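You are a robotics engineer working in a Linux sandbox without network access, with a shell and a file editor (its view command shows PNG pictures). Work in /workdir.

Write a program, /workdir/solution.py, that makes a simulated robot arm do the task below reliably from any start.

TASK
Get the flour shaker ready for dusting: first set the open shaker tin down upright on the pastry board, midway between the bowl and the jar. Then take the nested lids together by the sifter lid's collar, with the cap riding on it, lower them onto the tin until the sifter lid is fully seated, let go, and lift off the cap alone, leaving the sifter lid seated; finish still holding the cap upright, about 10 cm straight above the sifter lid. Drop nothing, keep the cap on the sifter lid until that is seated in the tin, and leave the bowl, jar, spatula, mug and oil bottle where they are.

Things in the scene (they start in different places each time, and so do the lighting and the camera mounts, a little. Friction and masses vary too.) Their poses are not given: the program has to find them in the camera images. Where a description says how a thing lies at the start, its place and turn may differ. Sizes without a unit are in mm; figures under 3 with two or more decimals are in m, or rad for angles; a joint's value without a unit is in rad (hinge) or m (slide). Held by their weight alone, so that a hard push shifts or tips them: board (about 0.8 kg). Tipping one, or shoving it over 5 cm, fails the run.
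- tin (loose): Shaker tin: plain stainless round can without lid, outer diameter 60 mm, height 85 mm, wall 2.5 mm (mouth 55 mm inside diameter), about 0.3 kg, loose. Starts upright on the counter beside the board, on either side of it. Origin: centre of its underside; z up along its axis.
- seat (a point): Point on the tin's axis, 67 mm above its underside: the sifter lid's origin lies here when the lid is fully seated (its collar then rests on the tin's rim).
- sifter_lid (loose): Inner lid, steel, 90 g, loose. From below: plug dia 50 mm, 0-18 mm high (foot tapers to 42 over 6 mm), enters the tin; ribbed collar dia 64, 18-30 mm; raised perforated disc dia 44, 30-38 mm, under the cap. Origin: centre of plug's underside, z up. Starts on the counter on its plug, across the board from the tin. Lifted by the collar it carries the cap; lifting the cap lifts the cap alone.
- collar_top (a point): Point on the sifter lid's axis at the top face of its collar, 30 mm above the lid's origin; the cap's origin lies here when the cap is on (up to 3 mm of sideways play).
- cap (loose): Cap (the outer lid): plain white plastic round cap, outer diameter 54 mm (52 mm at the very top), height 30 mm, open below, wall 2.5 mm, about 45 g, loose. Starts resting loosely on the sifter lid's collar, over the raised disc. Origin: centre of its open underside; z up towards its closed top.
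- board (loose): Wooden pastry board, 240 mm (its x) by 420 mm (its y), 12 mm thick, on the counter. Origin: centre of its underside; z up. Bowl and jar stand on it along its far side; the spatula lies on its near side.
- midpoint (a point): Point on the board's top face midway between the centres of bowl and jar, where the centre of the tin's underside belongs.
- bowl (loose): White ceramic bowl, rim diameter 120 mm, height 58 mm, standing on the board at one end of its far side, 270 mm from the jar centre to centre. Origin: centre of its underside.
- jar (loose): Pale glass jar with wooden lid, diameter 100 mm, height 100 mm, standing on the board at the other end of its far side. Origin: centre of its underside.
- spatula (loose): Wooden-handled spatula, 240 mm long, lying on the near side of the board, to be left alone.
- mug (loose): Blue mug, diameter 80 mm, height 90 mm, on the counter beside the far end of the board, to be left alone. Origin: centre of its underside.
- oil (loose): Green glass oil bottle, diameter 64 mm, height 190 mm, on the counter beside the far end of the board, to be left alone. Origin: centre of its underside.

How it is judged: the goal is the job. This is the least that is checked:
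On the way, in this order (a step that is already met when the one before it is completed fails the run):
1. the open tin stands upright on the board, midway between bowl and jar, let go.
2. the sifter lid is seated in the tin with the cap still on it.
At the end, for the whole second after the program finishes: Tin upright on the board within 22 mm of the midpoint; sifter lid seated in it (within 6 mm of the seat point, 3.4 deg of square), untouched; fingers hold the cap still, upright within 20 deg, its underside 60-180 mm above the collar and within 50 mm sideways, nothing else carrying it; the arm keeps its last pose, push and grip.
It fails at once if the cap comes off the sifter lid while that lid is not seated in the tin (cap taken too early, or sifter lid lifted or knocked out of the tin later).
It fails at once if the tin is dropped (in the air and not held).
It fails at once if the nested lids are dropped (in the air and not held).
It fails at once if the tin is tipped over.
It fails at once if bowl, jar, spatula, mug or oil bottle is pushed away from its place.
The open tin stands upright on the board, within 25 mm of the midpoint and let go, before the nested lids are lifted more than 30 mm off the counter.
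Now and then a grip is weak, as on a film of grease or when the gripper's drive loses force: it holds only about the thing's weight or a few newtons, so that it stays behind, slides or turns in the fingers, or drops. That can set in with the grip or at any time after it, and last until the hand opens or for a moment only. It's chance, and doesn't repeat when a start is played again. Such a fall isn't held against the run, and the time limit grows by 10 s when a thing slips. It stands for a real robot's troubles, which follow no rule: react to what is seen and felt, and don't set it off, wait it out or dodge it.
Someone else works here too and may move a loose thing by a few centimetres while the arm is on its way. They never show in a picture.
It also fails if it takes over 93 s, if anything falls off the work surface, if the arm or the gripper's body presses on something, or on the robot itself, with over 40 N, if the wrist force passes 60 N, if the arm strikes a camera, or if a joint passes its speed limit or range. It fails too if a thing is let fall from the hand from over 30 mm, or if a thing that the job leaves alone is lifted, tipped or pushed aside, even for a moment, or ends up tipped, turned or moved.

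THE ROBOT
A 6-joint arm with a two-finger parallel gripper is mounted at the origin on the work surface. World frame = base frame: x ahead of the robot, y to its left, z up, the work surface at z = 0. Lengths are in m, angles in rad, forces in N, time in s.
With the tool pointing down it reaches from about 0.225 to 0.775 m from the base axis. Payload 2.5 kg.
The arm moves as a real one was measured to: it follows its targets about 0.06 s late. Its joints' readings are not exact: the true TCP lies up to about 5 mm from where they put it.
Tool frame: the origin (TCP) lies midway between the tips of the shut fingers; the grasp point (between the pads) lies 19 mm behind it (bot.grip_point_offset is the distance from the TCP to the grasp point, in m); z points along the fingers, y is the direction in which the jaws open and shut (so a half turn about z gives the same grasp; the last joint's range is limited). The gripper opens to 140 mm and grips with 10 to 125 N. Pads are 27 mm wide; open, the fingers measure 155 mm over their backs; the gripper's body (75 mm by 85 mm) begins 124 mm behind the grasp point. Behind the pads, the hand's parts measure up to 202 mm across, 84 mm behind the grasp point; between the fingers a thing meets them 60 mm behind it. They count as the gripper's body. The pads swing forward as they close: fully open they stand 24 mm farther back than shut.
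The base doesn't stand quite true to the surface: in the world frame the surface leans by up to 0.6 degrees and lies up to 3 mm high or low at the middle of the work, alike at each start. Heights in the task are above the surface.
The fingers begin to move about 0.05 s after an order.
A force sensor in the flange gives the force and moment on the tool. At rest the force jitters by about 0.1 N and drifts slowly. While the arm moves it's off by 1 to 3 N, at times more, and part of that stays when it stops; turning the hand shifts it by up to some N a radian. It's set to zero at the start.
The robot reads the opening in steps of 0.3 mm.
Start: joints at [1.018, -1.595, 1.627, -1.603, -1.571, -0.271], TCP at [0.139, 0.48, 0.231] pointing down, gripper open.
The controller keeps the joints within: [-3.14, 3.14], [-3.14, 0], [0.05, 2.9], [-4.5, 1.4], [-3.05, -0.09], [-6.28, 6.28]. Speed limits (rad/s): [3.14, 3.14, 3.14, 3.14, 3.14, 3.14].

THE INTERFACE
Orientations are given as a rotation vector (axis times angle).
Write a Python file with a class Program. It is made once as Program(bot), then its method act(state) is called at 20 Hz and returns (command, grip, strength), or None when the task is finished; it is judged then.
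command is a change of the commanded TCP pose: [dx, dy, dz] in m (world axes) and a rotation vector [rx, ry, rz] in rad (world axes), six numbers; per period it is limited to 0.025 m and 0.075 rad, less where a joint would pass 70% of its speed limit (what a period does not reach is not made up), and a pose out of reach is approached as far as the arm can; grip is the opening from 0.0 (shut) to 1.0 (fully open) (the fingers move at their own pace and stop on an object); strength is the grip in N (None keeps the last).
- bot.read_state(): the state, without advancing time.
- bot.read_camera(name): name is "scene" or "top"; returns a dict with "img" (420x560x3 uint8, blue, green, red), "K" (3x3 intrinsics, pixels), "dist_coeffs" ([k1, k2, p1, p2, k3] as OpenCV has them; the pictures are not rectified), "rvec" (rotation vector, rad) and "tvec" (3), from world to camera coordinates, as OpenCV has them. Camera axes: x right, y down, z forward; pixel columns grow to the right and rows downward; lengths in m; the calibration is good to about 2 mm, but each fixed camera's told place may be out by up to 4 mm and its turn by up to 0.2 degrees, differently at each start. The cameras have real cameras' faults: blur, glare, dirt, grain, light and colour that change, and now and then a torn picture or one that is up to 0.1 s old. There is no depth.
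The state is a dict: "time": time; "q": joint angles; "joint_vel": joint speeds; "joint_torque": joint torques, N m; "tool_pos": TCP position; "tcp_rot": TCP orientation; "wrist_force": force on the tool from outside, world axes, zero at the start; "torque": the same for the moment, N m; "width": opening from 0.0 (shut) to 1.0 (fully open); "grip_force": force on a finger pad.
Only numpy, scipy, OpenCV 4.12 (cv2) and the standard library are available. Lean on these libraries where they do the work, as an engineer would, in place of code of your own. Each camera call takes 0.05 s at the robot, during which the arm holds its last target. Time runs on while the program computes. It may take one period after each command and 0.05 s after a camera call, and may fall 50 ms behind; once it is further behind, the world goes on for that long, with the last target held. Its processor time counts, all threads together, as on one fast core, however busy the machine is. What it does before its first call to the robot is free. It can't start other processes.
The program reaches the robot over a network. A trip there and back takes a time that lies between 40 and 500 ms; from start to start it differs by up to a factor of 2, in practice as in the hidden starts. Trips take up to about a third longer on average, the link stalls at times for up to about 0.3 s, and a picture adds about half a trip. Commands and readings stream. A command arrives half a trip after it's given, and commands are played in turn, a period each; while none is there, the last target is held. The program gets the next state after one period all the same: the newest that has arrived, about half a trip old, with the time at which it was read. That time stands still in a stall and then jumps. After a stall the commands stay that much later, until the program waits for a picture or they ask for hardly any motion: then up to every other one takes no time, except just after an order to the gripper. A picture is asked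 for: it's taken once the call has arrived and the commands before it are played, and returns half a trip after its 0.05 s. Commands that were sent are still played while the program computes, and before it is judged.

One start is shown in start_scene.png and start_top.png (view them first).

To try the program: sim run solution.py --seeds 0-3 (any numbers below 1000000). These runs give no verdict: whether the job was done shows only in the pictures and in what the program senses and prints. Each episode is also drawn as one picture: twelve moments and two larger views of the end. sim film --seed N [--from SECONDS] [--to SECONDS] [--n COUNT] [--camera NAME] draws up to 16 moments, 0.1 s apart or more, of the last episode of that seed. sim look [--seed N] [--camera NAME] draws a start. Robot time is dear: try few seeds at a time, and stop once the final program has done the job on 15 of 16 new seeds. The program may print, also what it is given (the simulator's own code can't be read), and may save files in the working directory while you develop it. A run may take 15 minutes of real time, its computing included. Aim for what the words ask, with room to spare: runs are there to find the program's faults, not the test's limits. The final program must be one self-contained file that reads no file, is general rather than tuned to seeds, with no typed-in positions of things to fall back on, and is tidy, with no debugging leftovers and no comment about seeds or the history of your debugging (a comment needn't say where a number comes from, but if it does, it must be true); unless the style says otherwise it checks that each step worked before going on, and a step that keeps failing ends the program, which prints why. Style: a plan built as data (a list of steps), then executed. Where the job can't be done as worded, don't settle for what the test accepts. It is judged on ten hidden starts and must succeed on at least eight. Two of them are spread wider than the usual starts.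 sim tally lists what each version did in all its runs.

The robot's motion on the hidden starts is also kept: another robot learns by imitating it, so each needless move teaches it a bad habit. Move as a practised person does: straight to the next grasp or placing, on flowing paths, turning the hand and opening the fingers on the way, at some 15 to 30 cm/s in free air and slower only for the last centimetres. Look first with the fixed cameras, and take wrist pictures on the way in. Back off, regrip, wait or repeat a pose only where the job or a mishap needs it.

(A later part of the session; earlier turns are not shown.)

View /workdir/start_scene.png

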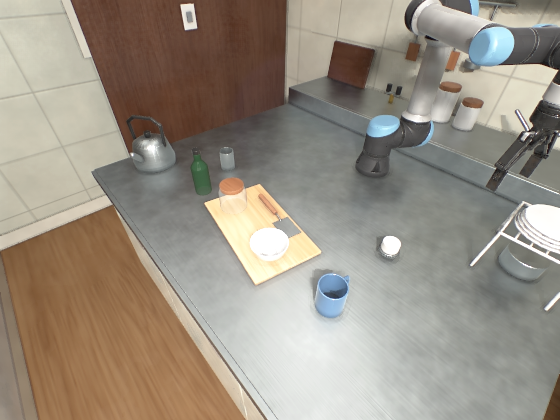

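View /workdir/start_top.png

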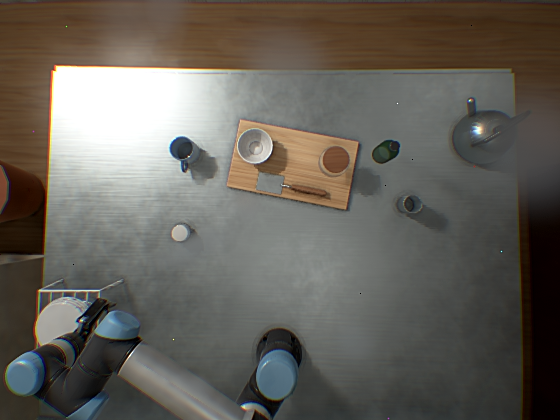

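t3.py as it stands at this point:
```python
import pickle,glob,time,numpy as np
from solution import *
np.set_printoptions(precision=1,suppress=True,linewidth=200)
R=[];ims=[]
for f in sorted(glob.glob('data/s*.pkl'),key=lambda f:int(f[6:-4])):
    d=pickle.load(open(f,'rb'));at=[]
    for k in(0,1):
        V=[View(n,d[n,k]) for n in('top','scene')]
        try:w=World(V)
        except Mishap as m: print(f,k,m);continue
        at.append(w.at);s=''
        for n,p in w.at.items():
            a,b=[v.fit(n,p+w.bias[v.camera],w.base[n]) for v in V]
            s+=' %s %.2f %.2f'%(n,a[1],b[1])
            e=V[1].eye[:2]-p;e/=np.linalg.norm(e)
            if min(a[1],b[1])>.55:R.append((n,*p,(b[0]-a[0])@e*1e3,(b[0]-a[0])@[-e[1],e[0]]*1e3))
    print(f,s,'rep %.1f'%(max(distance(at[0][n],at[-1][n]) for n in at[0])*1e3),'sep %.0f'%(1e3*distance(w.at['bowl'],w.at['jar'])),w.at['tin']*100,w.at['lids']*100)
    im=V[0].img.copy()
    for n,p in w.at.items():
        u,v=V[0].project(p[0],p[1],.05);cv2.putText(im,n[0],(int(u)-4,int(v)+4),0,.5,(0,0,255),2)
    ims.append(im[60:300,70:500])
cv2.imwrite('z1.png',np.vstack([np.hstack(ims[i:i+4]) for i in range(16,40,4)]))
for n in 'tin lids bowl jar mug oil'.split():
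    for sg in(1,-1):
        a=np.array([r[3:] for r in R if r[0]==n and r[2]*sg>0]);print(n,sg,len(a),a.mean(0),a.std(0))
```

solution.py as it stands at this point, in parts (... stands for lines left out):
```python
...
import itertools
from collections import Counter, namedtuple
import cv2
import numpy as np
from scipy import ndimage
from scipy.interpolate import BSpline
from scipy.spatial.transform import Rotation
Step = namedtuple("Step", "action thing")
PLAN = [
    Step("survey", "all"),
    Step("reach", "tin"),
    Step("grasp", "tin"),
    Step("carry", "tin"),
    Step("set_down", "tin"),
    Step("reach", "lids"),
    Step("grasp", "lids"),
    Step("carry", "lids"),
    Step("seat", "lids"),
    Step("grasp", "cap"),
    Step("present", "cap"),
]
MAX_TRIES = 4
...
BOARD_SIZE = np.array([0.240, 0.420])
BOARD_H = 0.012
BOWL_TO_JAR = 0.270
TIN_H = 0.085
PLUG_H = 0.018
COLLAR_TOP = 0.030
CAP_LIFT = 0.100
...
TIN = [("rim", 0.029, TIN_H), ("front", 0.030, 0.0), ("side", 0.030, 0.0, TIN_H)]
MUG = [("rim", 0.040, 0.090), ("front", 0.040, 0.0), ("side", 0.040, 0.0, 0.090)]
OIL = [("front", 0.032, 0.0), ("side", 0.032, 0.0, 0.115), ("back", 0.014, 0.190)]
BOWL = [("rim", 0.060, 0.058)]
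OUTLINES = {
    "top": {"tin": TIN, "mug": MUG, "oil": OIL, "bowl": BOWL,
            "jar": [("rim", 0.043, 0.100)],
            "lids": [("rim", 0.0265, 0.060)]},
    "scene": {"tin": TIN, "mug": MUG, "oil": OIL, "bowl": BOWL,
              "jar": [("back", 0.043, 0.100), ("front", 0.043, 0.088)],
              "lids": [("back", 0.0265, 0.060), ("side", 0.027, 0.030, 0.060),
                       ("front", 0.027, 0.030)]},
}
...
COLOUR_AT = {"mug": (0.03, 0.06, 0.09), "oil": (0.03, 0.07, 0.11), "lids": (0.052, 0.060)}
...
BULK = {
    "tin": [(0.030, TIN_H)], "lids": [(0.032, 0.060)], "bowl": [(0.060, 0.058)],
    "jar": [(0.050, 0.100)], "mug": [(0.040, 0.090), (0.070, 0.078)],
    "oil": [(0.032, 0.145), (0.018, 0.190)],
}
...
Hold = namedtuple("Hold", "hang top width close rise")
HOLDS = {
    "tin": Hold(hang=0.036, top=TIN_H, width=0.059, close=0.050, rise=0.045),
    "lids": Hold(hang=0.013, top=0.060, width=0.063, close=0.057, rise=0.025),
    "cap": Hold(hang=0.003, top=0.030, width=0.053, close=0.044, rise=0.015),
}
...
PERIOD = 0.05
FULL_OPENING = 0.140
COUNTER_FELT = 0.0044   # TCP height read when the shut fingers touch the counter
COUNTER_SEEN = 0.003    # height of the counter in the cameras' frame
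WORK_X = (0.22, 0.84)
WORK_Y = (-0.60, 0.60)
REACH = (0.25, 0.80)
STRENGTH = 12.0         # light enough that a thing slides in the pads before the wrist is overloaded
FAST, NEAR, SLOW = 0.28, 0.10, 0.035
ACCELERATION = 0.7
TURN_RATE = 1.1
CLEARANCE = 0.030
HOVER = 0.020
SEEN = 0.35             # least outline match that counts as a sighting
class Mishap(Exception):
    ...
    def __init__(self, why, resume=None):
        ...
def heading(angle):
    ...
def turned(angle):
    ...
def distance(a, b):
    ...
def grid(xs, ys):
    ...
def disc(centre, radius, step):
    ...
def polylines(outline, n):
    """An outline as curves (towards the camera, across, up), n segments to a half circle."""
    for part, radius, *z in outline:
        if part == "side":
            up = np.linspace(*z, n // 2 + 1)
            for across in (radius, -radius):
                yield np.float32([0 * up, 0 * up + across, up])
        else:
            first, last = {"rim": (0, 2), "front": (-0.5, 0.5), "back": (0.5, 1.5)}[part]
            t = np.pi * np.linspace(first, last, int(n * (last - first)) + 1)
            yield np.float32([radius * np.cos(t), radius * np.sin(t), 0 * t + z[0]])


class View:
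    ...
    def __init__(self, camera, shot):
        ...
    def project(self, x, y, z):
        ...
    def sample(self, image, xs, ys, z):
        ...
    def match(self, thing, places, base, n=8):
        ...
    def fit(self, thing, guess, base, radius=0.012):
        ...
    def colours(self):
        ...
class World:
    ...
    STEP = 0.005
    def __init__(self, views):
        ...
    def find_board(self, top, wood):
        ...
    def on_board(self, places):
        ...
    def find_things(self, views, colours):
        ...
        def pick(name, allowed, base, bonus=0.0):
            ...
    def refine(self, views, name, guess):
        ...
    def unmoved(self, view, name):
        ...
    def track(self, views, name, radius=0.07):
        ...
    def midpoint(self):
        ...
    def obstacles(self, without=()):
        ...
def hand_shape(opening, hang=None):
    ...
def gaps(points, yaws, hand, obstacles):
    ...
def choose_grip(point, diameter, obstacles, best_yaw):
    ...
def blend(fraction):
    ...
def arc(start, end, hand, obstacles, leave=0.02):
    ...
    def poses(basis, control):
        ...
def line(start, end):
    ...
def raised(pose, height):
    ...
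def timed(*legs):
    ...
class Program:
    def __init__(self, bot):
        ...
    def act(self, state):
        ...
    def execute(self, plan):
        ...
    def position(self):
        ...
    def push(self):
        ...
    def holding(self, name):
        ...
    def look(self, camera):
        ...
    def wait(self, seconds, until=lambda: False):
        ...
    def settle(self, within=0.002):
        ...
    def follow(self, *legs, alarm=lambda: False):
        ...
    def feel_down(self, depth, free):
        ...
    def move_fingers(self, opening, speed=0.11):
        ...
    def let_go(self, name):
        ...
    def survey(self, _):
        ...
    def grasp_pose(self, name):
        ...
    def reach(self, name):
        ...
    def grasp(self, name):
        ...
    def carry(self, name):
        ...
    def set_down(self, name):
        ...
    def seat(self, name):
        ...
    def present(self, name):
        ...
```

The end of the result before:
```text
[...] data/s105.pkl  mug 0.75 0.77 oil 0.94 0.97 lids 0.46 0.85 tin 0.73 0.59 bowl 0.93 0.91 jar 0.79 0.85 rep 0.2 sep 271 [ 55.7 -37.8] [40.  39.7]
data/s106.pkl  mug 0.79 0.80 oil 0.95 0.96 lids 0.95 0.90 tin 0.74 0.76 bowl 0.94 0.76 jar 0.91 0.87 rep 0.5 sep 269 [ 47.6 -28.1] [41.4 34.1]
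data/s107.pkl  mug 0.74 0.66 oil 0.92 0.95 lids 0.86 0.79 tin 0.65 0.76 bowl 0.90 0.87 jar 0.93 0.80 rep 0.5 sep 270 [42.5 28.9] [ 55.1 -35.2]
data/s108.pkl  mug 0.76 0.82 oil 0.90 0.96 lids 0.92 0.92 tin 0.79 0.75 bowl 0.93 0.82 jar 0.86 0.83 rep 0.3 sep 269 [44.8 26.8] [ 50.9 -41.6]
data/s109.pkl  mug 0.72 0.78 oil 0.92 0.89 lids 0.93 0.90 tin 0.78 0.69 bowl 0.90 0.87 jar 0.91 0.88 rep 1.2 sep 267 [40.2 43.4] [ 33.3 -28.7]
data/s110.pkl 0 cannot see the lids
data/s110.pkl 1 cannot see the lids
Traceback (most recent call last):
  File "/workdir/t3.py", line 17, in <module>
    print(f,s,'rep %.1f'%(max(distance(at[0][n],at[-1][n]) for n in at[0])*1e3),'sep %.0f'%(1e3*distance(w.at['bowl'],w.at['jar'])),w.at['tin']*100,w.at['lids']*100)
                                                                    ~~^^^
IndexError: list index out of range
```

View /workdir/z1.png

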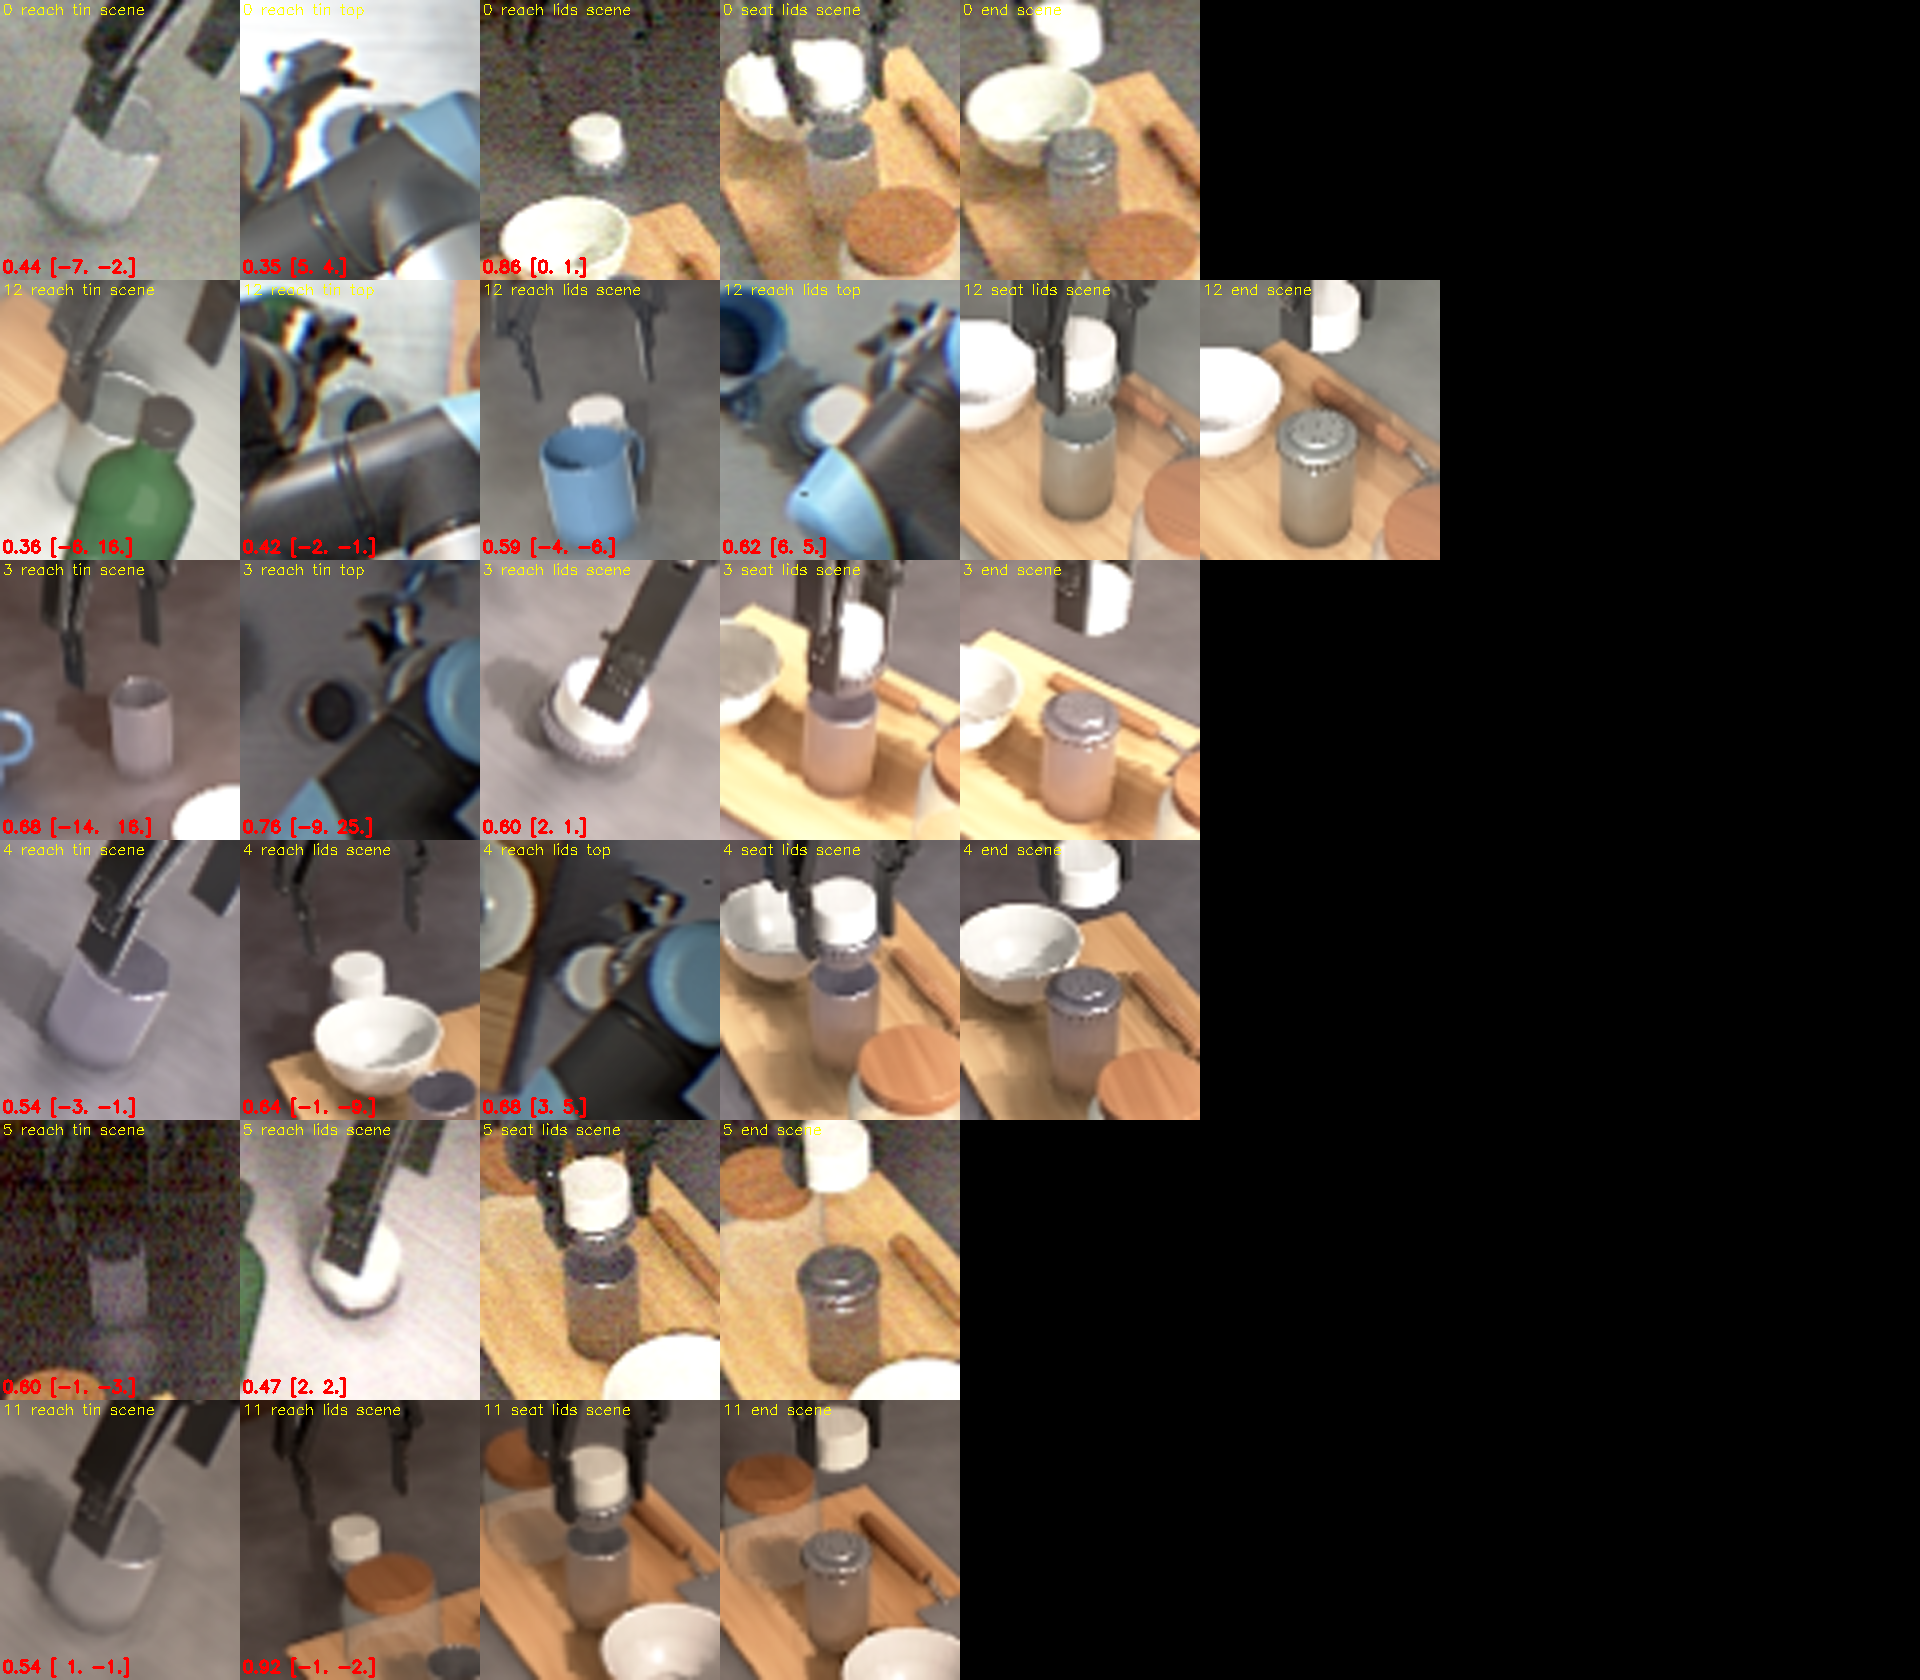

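```bash
cd /workdir; sed -i 's/^    print(f,s,/    if len(at)<1: ims.append(V[0].img[60:300,70:500]);continue\n    if int(f[6:-4])>109: print(f,s,/' t3.py; python3 t3.py; python3 -c "
import pickle,cv2,numpy as np
d=pickle.load(open('data/s110.pkl','rb'))
cv2.imwrite('z2.png',cv2.resize(np.hstack([d[n,0]['img'] for n in('top','scene')]),None,fx=1.7,fy=1.7))"
```

View /workdir/z2.png

View /workdir/z1.png

```text
data/s110.pkl 0 cannot see the lids
data/s110.pkl 1 cannot see the lids
data/s111.pkl  mug 0.85 0.76 oil 0.92 0.87 lids 0.94 0.72 tin 0.76 0.62 bowl 0.84 0.83 jar 0.90 0.85 rep 0.3 sep 269 [37.5 37.3] [ 53.9 -36.1]
data/s112.pkl  mug 0.76 0.70 oil 0.88 0.88 lids 0.85 0.88 tin 0.59 0.44 bowl 0.80 0.89 jar 0.82 0.90 rep 0.5 sep 269 [56.9 31.4] [ 41.8 -30.9]
data/s113.pkl  mug 0.77 0.79 oil 0.93 0.97 lids 0.96 0.84 tin 0.71 0.68 bowl 0.95 0.89 jar 0.90 0.85 rep 0.2 sep 270 [ 43.3 -30.5] [58.9 24.1]
data/s114.pkl  mug 0.74 0.79 oil 0.91 0.96 lids 0.92 0.92 tin 0.79 0.67 bowl 0.85 0.90 jar 0.95 0.84 rep 0.4 sep 267 [31.2 36.8] [ 46.1 -39.6]
data/s115.pkl  mug 0.72 0.78 oil 0.84 0.91 lids 0.41 0.91 tin 0.65 0.58 bowl 0.88 0.80 jar 0.51 0.77 rep 0.4 sep 270 [ 42.3 -39.4] [57.9 42.4]
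data/s116.pkl  mug 0.73 0.69 oil 0.92 0.84 lids 0.94 0.71 tin 0.75 0.47 bowl 0.96 0.91 jar 0.73 0.88 rep 0.6 sep 269 [57.8 34. ] [ 56.2 -39.3]
data/s117.pkl  mug 0.84 0.78 oil 0.92 0.88 lids 0.90 0.88 tin 0.82 0.61 bowl 0.94 0.82 jar 0.86 0.79 rep 0.6 sep 269 [51.7 39.4] [ 37.4 -29.4]
data/s118.pkl  mug 0.82 0.64 oil 0.90 0.90 lids 0.94 0.89 tin 0.80 0.73 bowl 0.97 0.56 jar 0.87 0.82 rep 0.3 sep 268 [35.6 30.7] [ 51.3 -37.3]
data/s119.pkl  mug 0.77 0.69 oil 0.93 0.96 lids 0.79 0.83 tin 0.63 0.64 bowl 0.95 0.90 jar 0.87 0.90 rep 0.5 sep 269 [ 32.1 -27.5] [42.2 24.6]
data/s120.pkl  mug 0.59 0.77 oil 0.91 0.96 lids 0.89 0.90 tin 0.77 0.73 bowl 0.81 0.77 jar 0.78 0.87 rep 0.8 sep 268 [48.2 42.2] [ 44.  -36.5]
data/s121.pkl  mug 0.72 0.73 oil 0.88 0.90 lids 0.92 0.84 tin 0.62 0.70 bowl 0.84 0.87 jar 0.93 0.83 rep 0.4 sep 269 [48.9 26.8] [ 50.1 -43. ]
data/s122.pkl  mug 0.78 0.63 oil 0.92 0.74 lids 0.58 0.92 tin 0.59 0.76 bowl 0.92 0.78 jar 0.89 0.85 rep 0.5 sep 268 [ 45.4 -43.6] [37.4 40.4]
data/s123.pkl  mug 0.61 0.78 oil 0.92 0.90 lids 0.92 0.92 tin 0.63 0.64 bowl 0.83 0.86 jar 0.80 0.88 rep 0.4 sep 270 [35.2 31.7] [ 30.9 -34.5]
tin 1 43 [-0.8  0.3] [4.5 3.8]
tin -1 21 [-11.8  -1.4] [9.7 4.2]
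lids 1 20 [-2.6 -0.6] [5.  4.1]
lids -1 52 [-2.5 -0.7] [6.7 4.2]
bowl 1 36 [4.1 0.2] [5.8 5.4]
bowl -1 42 [-0.3 -0.3] [4.8 3.5]
jar 1 42 [4.1 0.2] [5.6 3.1]
jar -1 34 [ 4.5 -1.3] [5.2 4.2]
mug 1 28 [-0.6 -2.3] [4.1 4.8]
mug -1 50 [-1.6  1.6] [5.1 4.2]
oil 1 50 [-1.4 -0.1] [5.  3.8]
oil -1 28 [ 0.6 -0.8] [6.5 3.7]
```

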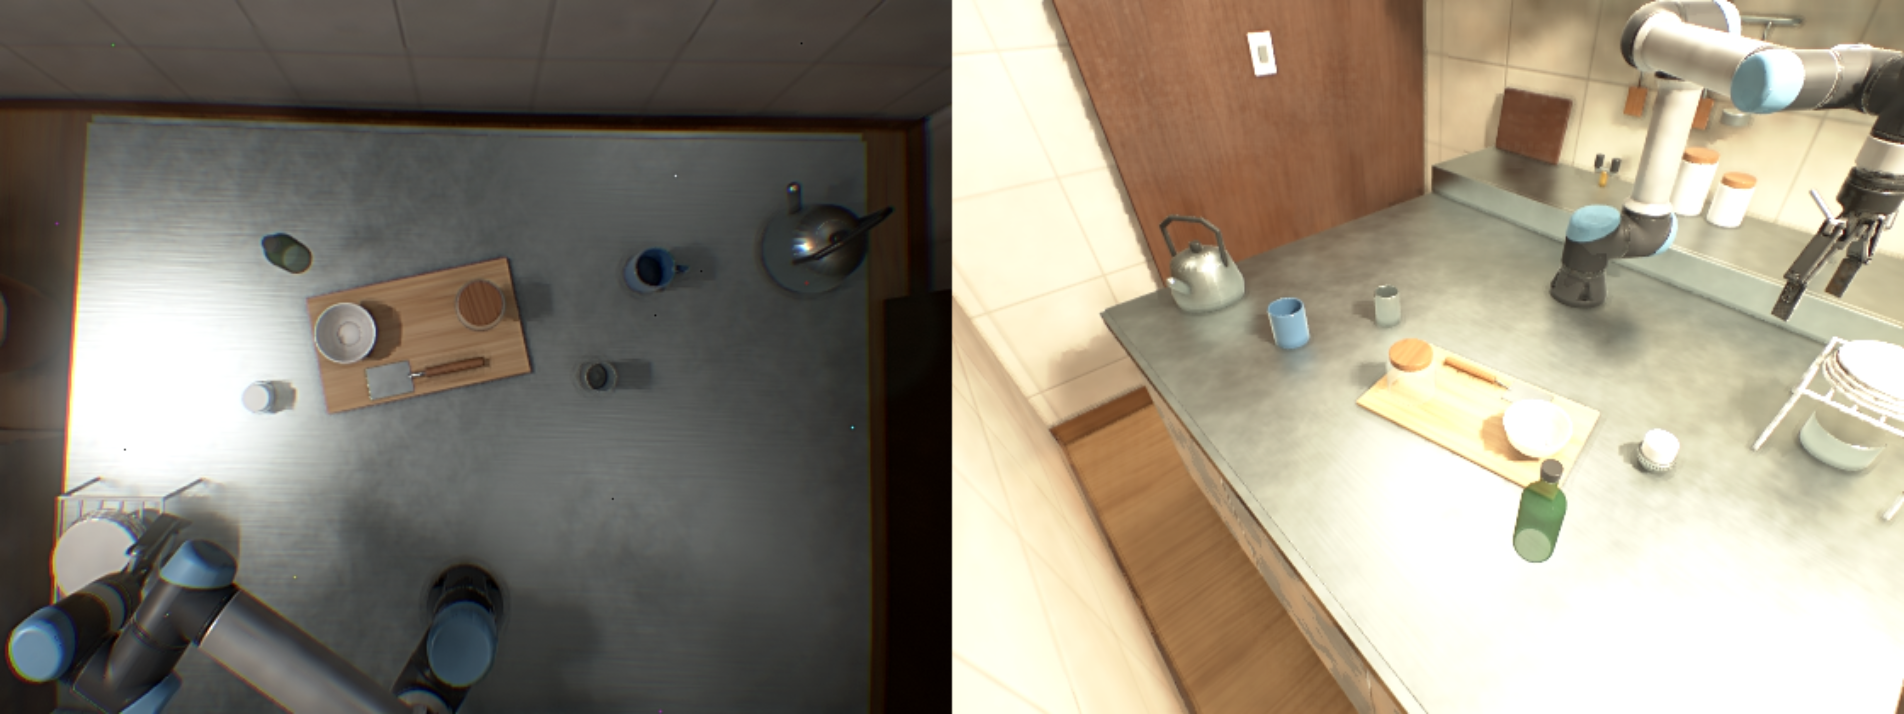

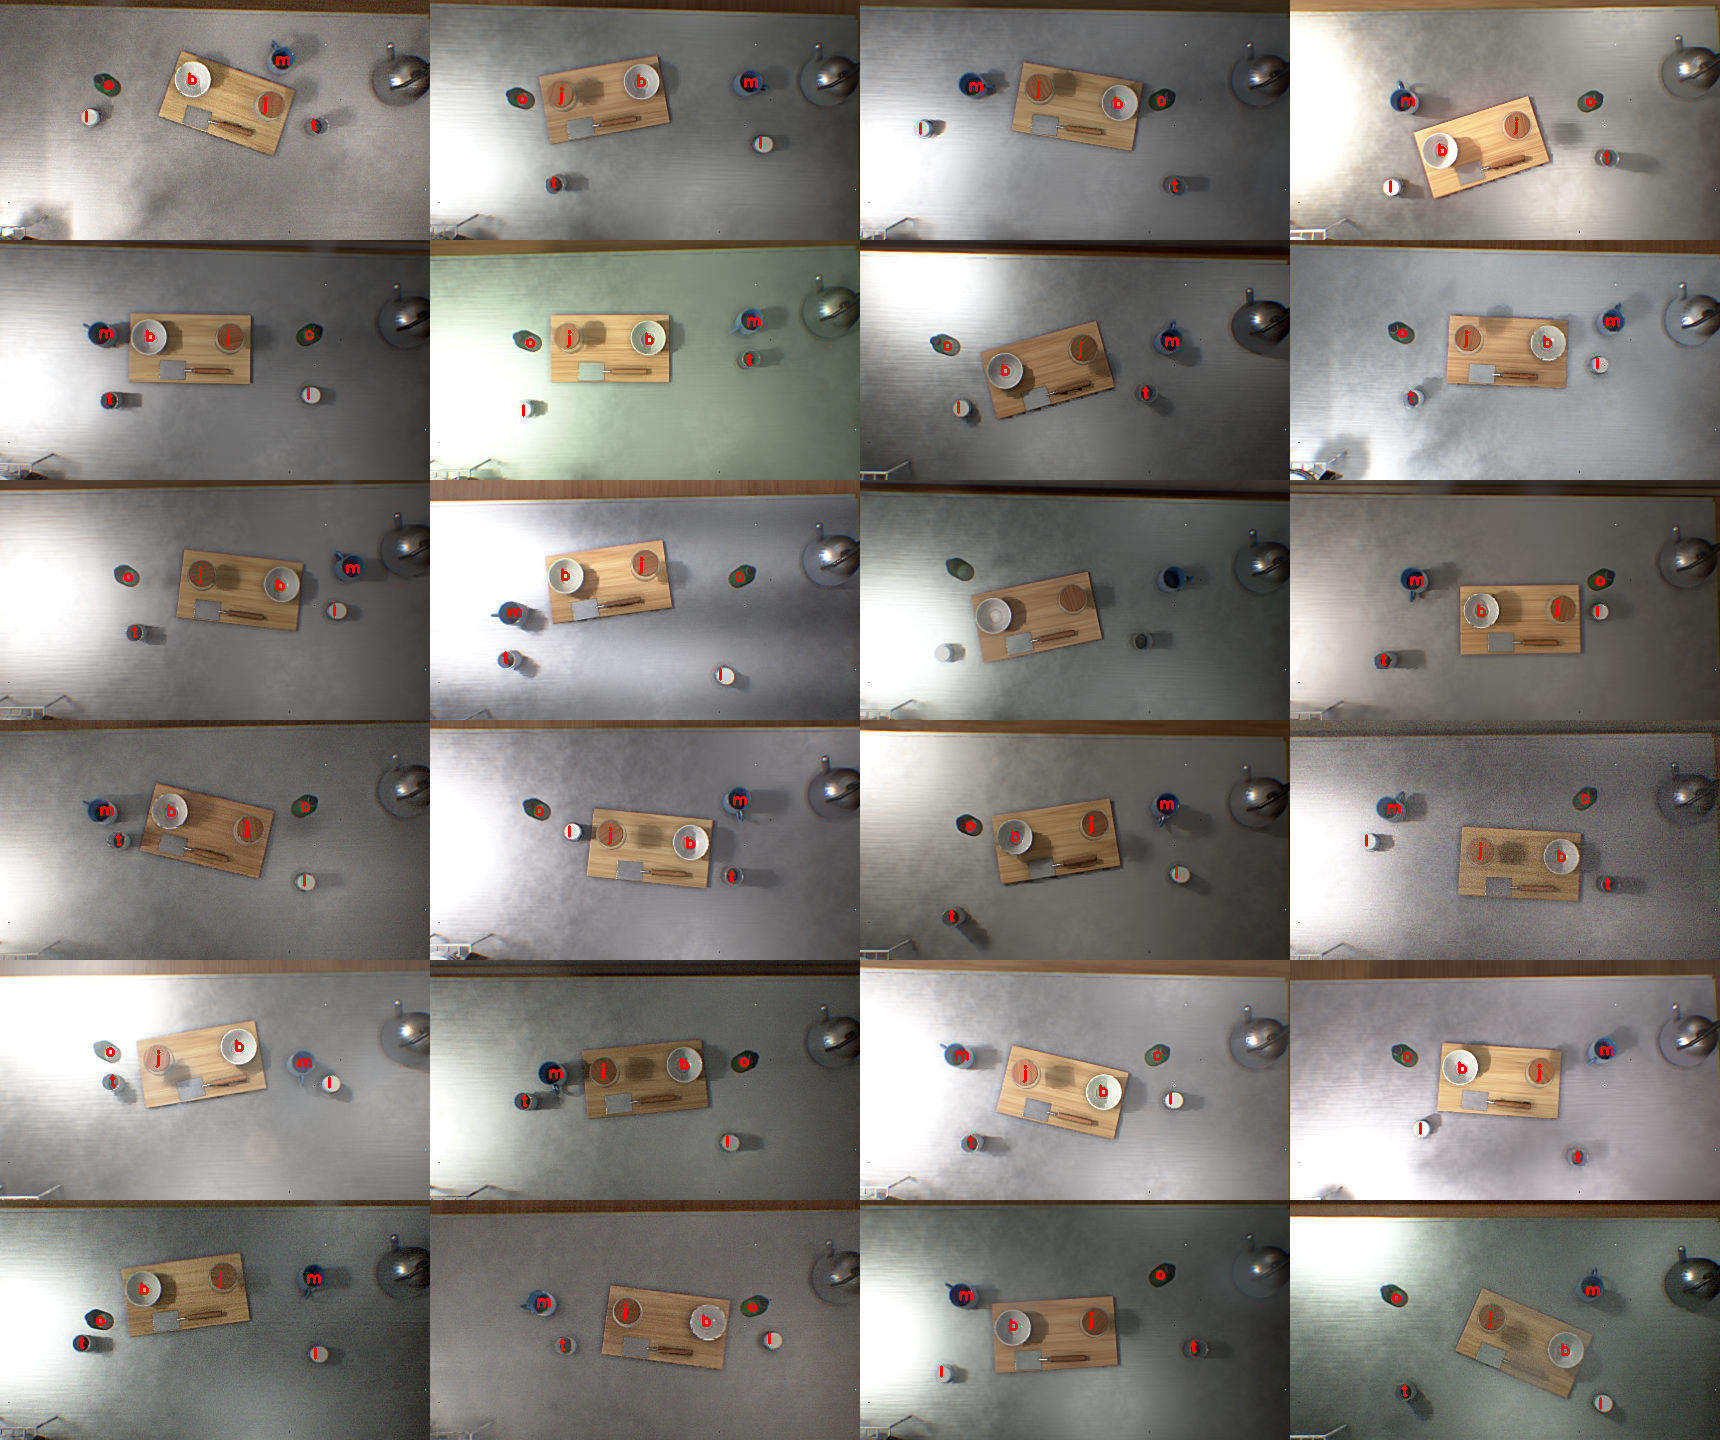

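```bash
cd /workdir; cat > t4.py <<'E'
import pickle,glob,time,numpy as np
from solution import *
import solution
ims=[]
def crop(v,name,c,z0,k=7,h=17):
    u0,v0=[int(a) for a in v.project(c[0],c[1],z0+.04)]
    im=cv2.resize(cv2.getRectSubPix(v.img,(2*h+1,2*h+1),(u0,v0)),None,fx=k,fy=k,interpolation=cv2.INTER_CUBIC)
    im=cv2.normalize(im,None,0,255,cv2.NORM_MINMAX)
    e=v.eye[:2]-c;e/=np.linalg.norm(e)
    for a,b,z in polylines(OUTLINES[v.camera][name],10):
        for u,w in zip(*v.project(c[0]+e[0]*a-e[1]*b,c[1]+e[1]*a+e[0]*b,z+z0)):
            cv2.circle(im,(int((u-u0+h+.5)*k),int((w-v0+h+.5)*k)),1,(0,0,255),-1)
    return im
for f in sorted(glob.glob('data/s*.pkl'),key=lambda f:int(f[6:-4])):
    d=pickle.load(open(f,'rb'));V=[View(n,d[n,0]) for n in('top','scene')]
    try:w=World(V)
    except Mishap: continue
    p=w.at['tin']
    if p[1]>0: continue
    fs=[v.fit('tin',p+w.bias[v.camera],0,.015) for v in V]
    print(f,((fs[1][0]-fs[0][0]-2*w.bias['scene'])*1e3).round(1))
    ims+=[crop(v,'tin',c[0],0) for v,c in zip(V,fs)]
ims+=[ims[0]*0]*(-len(ims)%8)
cv2.imwrite('z1.png',np.vstack([np.hstack(ims[i:i+8]) for i in range(0,len(ims),8)]))
E
python3 t4.py
```

View /workdir/z1.png

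```text
data/s1.pkl [0.8 0.1]
data/s3.pkl [-4.2 -9. ]
data/s5.pkl [-3.4 -9. ]
data/s14.pkl [-0.4  1.1]
data/s100.pkl [1.9 1.1]
data/s102.pkl [-4.5 -3.7]
data/s103.pkl [-4.5 -8.6]
data/s105.pkl [-2.6 -9.8]
data/s106.pkl [-5.2 -9.4]
data/s113.pkl [-6.4 -9.8]
data/s115.pkl [ -6.7 -10. ]
data/s119.pkl [-10.5 -16.5]
data/s122.pkl [-1.1 -2.3]
```

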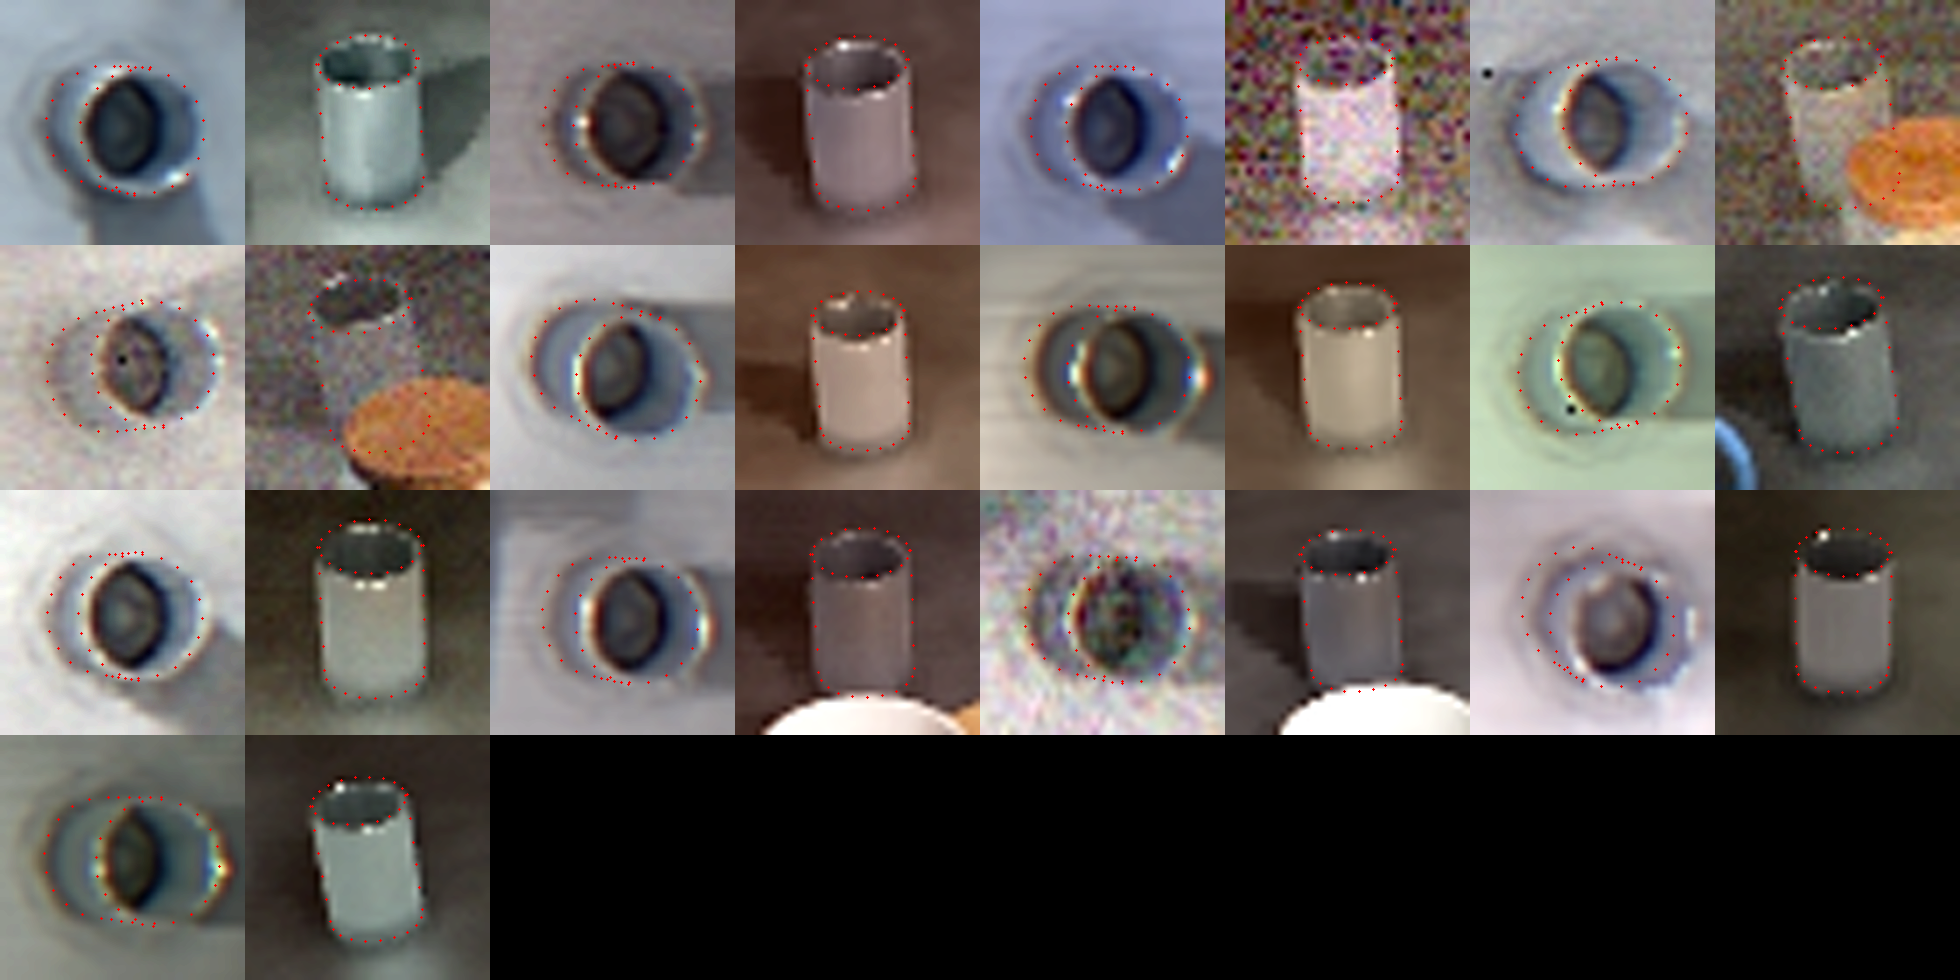

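```bash
cd /workdir; sed -i 's/"back": (0.5, 1.5)}/"back": (0.5, 1.5), "floor": (0.7, 1.3)}/' solution.py; cat > t5.py <<'E'
import pickle,glob,time,numpy as np
from solution import *
np.set_printoptions(precision=1,suppress=True,linewidth=200)
D=[]
for f in sorted(glob.glob('data/s*.pkl'),key=lambda f:int(f[6:-4])):
    d=pickle.load(open(f,'rb'));V=[View(n,d[n,0]) for n in('top','scene')]
    try:w=World(V)
    except Mishap: continue
    o=[]
    for n in('oil','mug','lids'):
        a,b=[v.fit(n,w.at[n]+w.bias[v.camera],0) for v in V]
        o.append(b[0]-a[0])
    D.append((V,w,np.median(o,0)))
S=("side",.03,0,.085)
tops={'old':TIN,'floor':TIN+[("floor",.0275,.003)],'floor2':[("rim",.028,.085),("floor",.0275,.003),S],'f3':[("rim",.028,.085),("floor",.0275,.003),("floor",.0275,.003),("front",.03,0),S],'f4':[("rim",.028,.085),("floor",.026,.003),("front",.03,0),S]}
scs={'old':TIN,'mouth':[("rim",.0275,.085),("front",.03,0),S],'nofoot':[("rim",.0275,.085),S],'foot4':[("rim",.0275,.085),("front",.03,.004),S],'r26':[("rim",.0265,.085),("front",.03,.002),S]}
def fits(i,o):
    OUTLINES[('top','scene')[i]]['tin']=o
    return [V[i].fit('tin',w.at['tin']+w.bias[V[i].camera],0,.015) for V,w,_ in D]
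T={k:fits(0,o) for k,o in tops.items()};C={k:fits(1,o) for k,o in scs.items()}
side=np.array([w.at['tin'][1]>0 for _,w,_ in D])
for a in T:
  for b in C:
    r=np.array([(s[0]-t[0]-o)*1e3 for t,s,(_,_,o) in zip(T[a],C[b],D)]);ok=np.array([s[1]>.4 for s in C[b]])
    print(a,b,'+',r[side&ok].mean(0),r[side&ok].std(0),'-',r[~side&ok].mean(0),r[~side&ok].std(0),'%.2f %.2f'%(np.mean([t[1] for t in T[a]]),np.mean([t[1] for t in C[b]])))
E
python3 t5.py
```

```text
old old + [ 0.4 -0.2] [3.  2.3] - [-3.8 -7.2] [3.1 5.4] 0.72 0.63
old mouth + [0.9 0.1] [2.5 2.2] - [-3.7 -7.2] [3.3 5.4] 0.72 0.65
old nofoot + [1.1 0.1] [2.2 2.3] - [-1.8 -4.1] [3.3 5.8] 0.72 0.68
old foot4 + [-0.2 -0.3] [2.8 2.4] - [-3.  -5.4] [2.8 5.9] 0.72 0.66
old r26 + [0.7 0.1] [2.9 2.3] - [-3.  -6.4] [3.2 5.6] 0.72 0.66
floor old + [ 0.3 -0.4] [2.8 2.4] - [-3.2 -4.2] [2.5 4.4] 0.73 0.63
floor mouth + [ 0.8 -0.1] [2.4 2.3] - [-3.1 -4.1] [2.6 4.4] 0.73 0.65
floor nofoot + [ 1.1 -0.1] [2.1 2.4] - [-1.3 -1.4] [2.6 4.6] 0.73 0.68
floor foot4 + [-0.2 -0.5] [2.6 2.5] - [-2.4 -2.6] [2.2 4.7] 0.73 0.66
floor r26 + [ 0.6 -0.1] [2.7 2.4] - [-2.4 -3.4] [2.6 4.6] 0.73 0.66
floor2 old + [0.4 0.5] [2.7 2.6] - [-3.  -3.1] [2.6 4.3] 0.79 0.63
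floor2 mouth + [0.9 0.9] [2.3 2.4] - [-2.9 -3.1] [2.7 4.3] 0.79 0.65
floor2 nofoot + [1.2 0.8] [1.9 2.6] - [-1.2 -0.4] [2.5 4.2] 0.79 0.68
floor2 foot4 + [-0.1  0.4] [2.5 2.7] - [-2.3 -1.7] [2.1 4.3] 0.79 0.66
floor2 r26 + [0.7 0.8] [2.6 2.6] - [-2.2 -2.3] [2.6 4.5] 0.79 0.66
f3 old + [ 0.5 -0.6] [2.7 2.4] - [-3.  -3.9] [2.4 4.3] 0.76 0.63
f3 mouth + [ 1.  -0.2] [2.3 2.3] - [-2.9 -3.9] [2.4 4.3] 0.76 0.65
f3 nofoot + [ 1.3 -0.2] [2.  2.4] - [-1.2 -1. ] [2.4 4.5] 0.76 0.68
f3 foot4 + [-0.  -0.6] [2.5 2.5] - [-2.2 -2.3] [2.  4.6] 0.76 0.66
f3 r26 + [ 0.8 -0.3] [2.6 2.4] - [-2.2 -3.1] [2.4 4.5] 0.76 0.66
f4 old + [ 0.4 -0.6] [2.8 2.4] - [-3.1 -4.5] [2.4 4.5] 0.74 0.63
f4 mouth + [ 0.9 -0.2] [2.4 2.2] - [-3.  -4.4] [2.5 4.5] 0.74 0.65
f4 nofoot + [ 1.2 -0.2] [2.2 2.3] - [-1.2 -1.6] [2.5 4.6] 0.74 0.68
f4 foot4 + [-0.1 -0.6] [2.6 2.4] - [-2.3 -2.8] [2.1 4.8] 0.74 0.66
f4 r26 + [ 0.7 -0.2] [2.7 2.4] - [-2.3 -3.7] [2.5 4.7] 0.74 0.66
```

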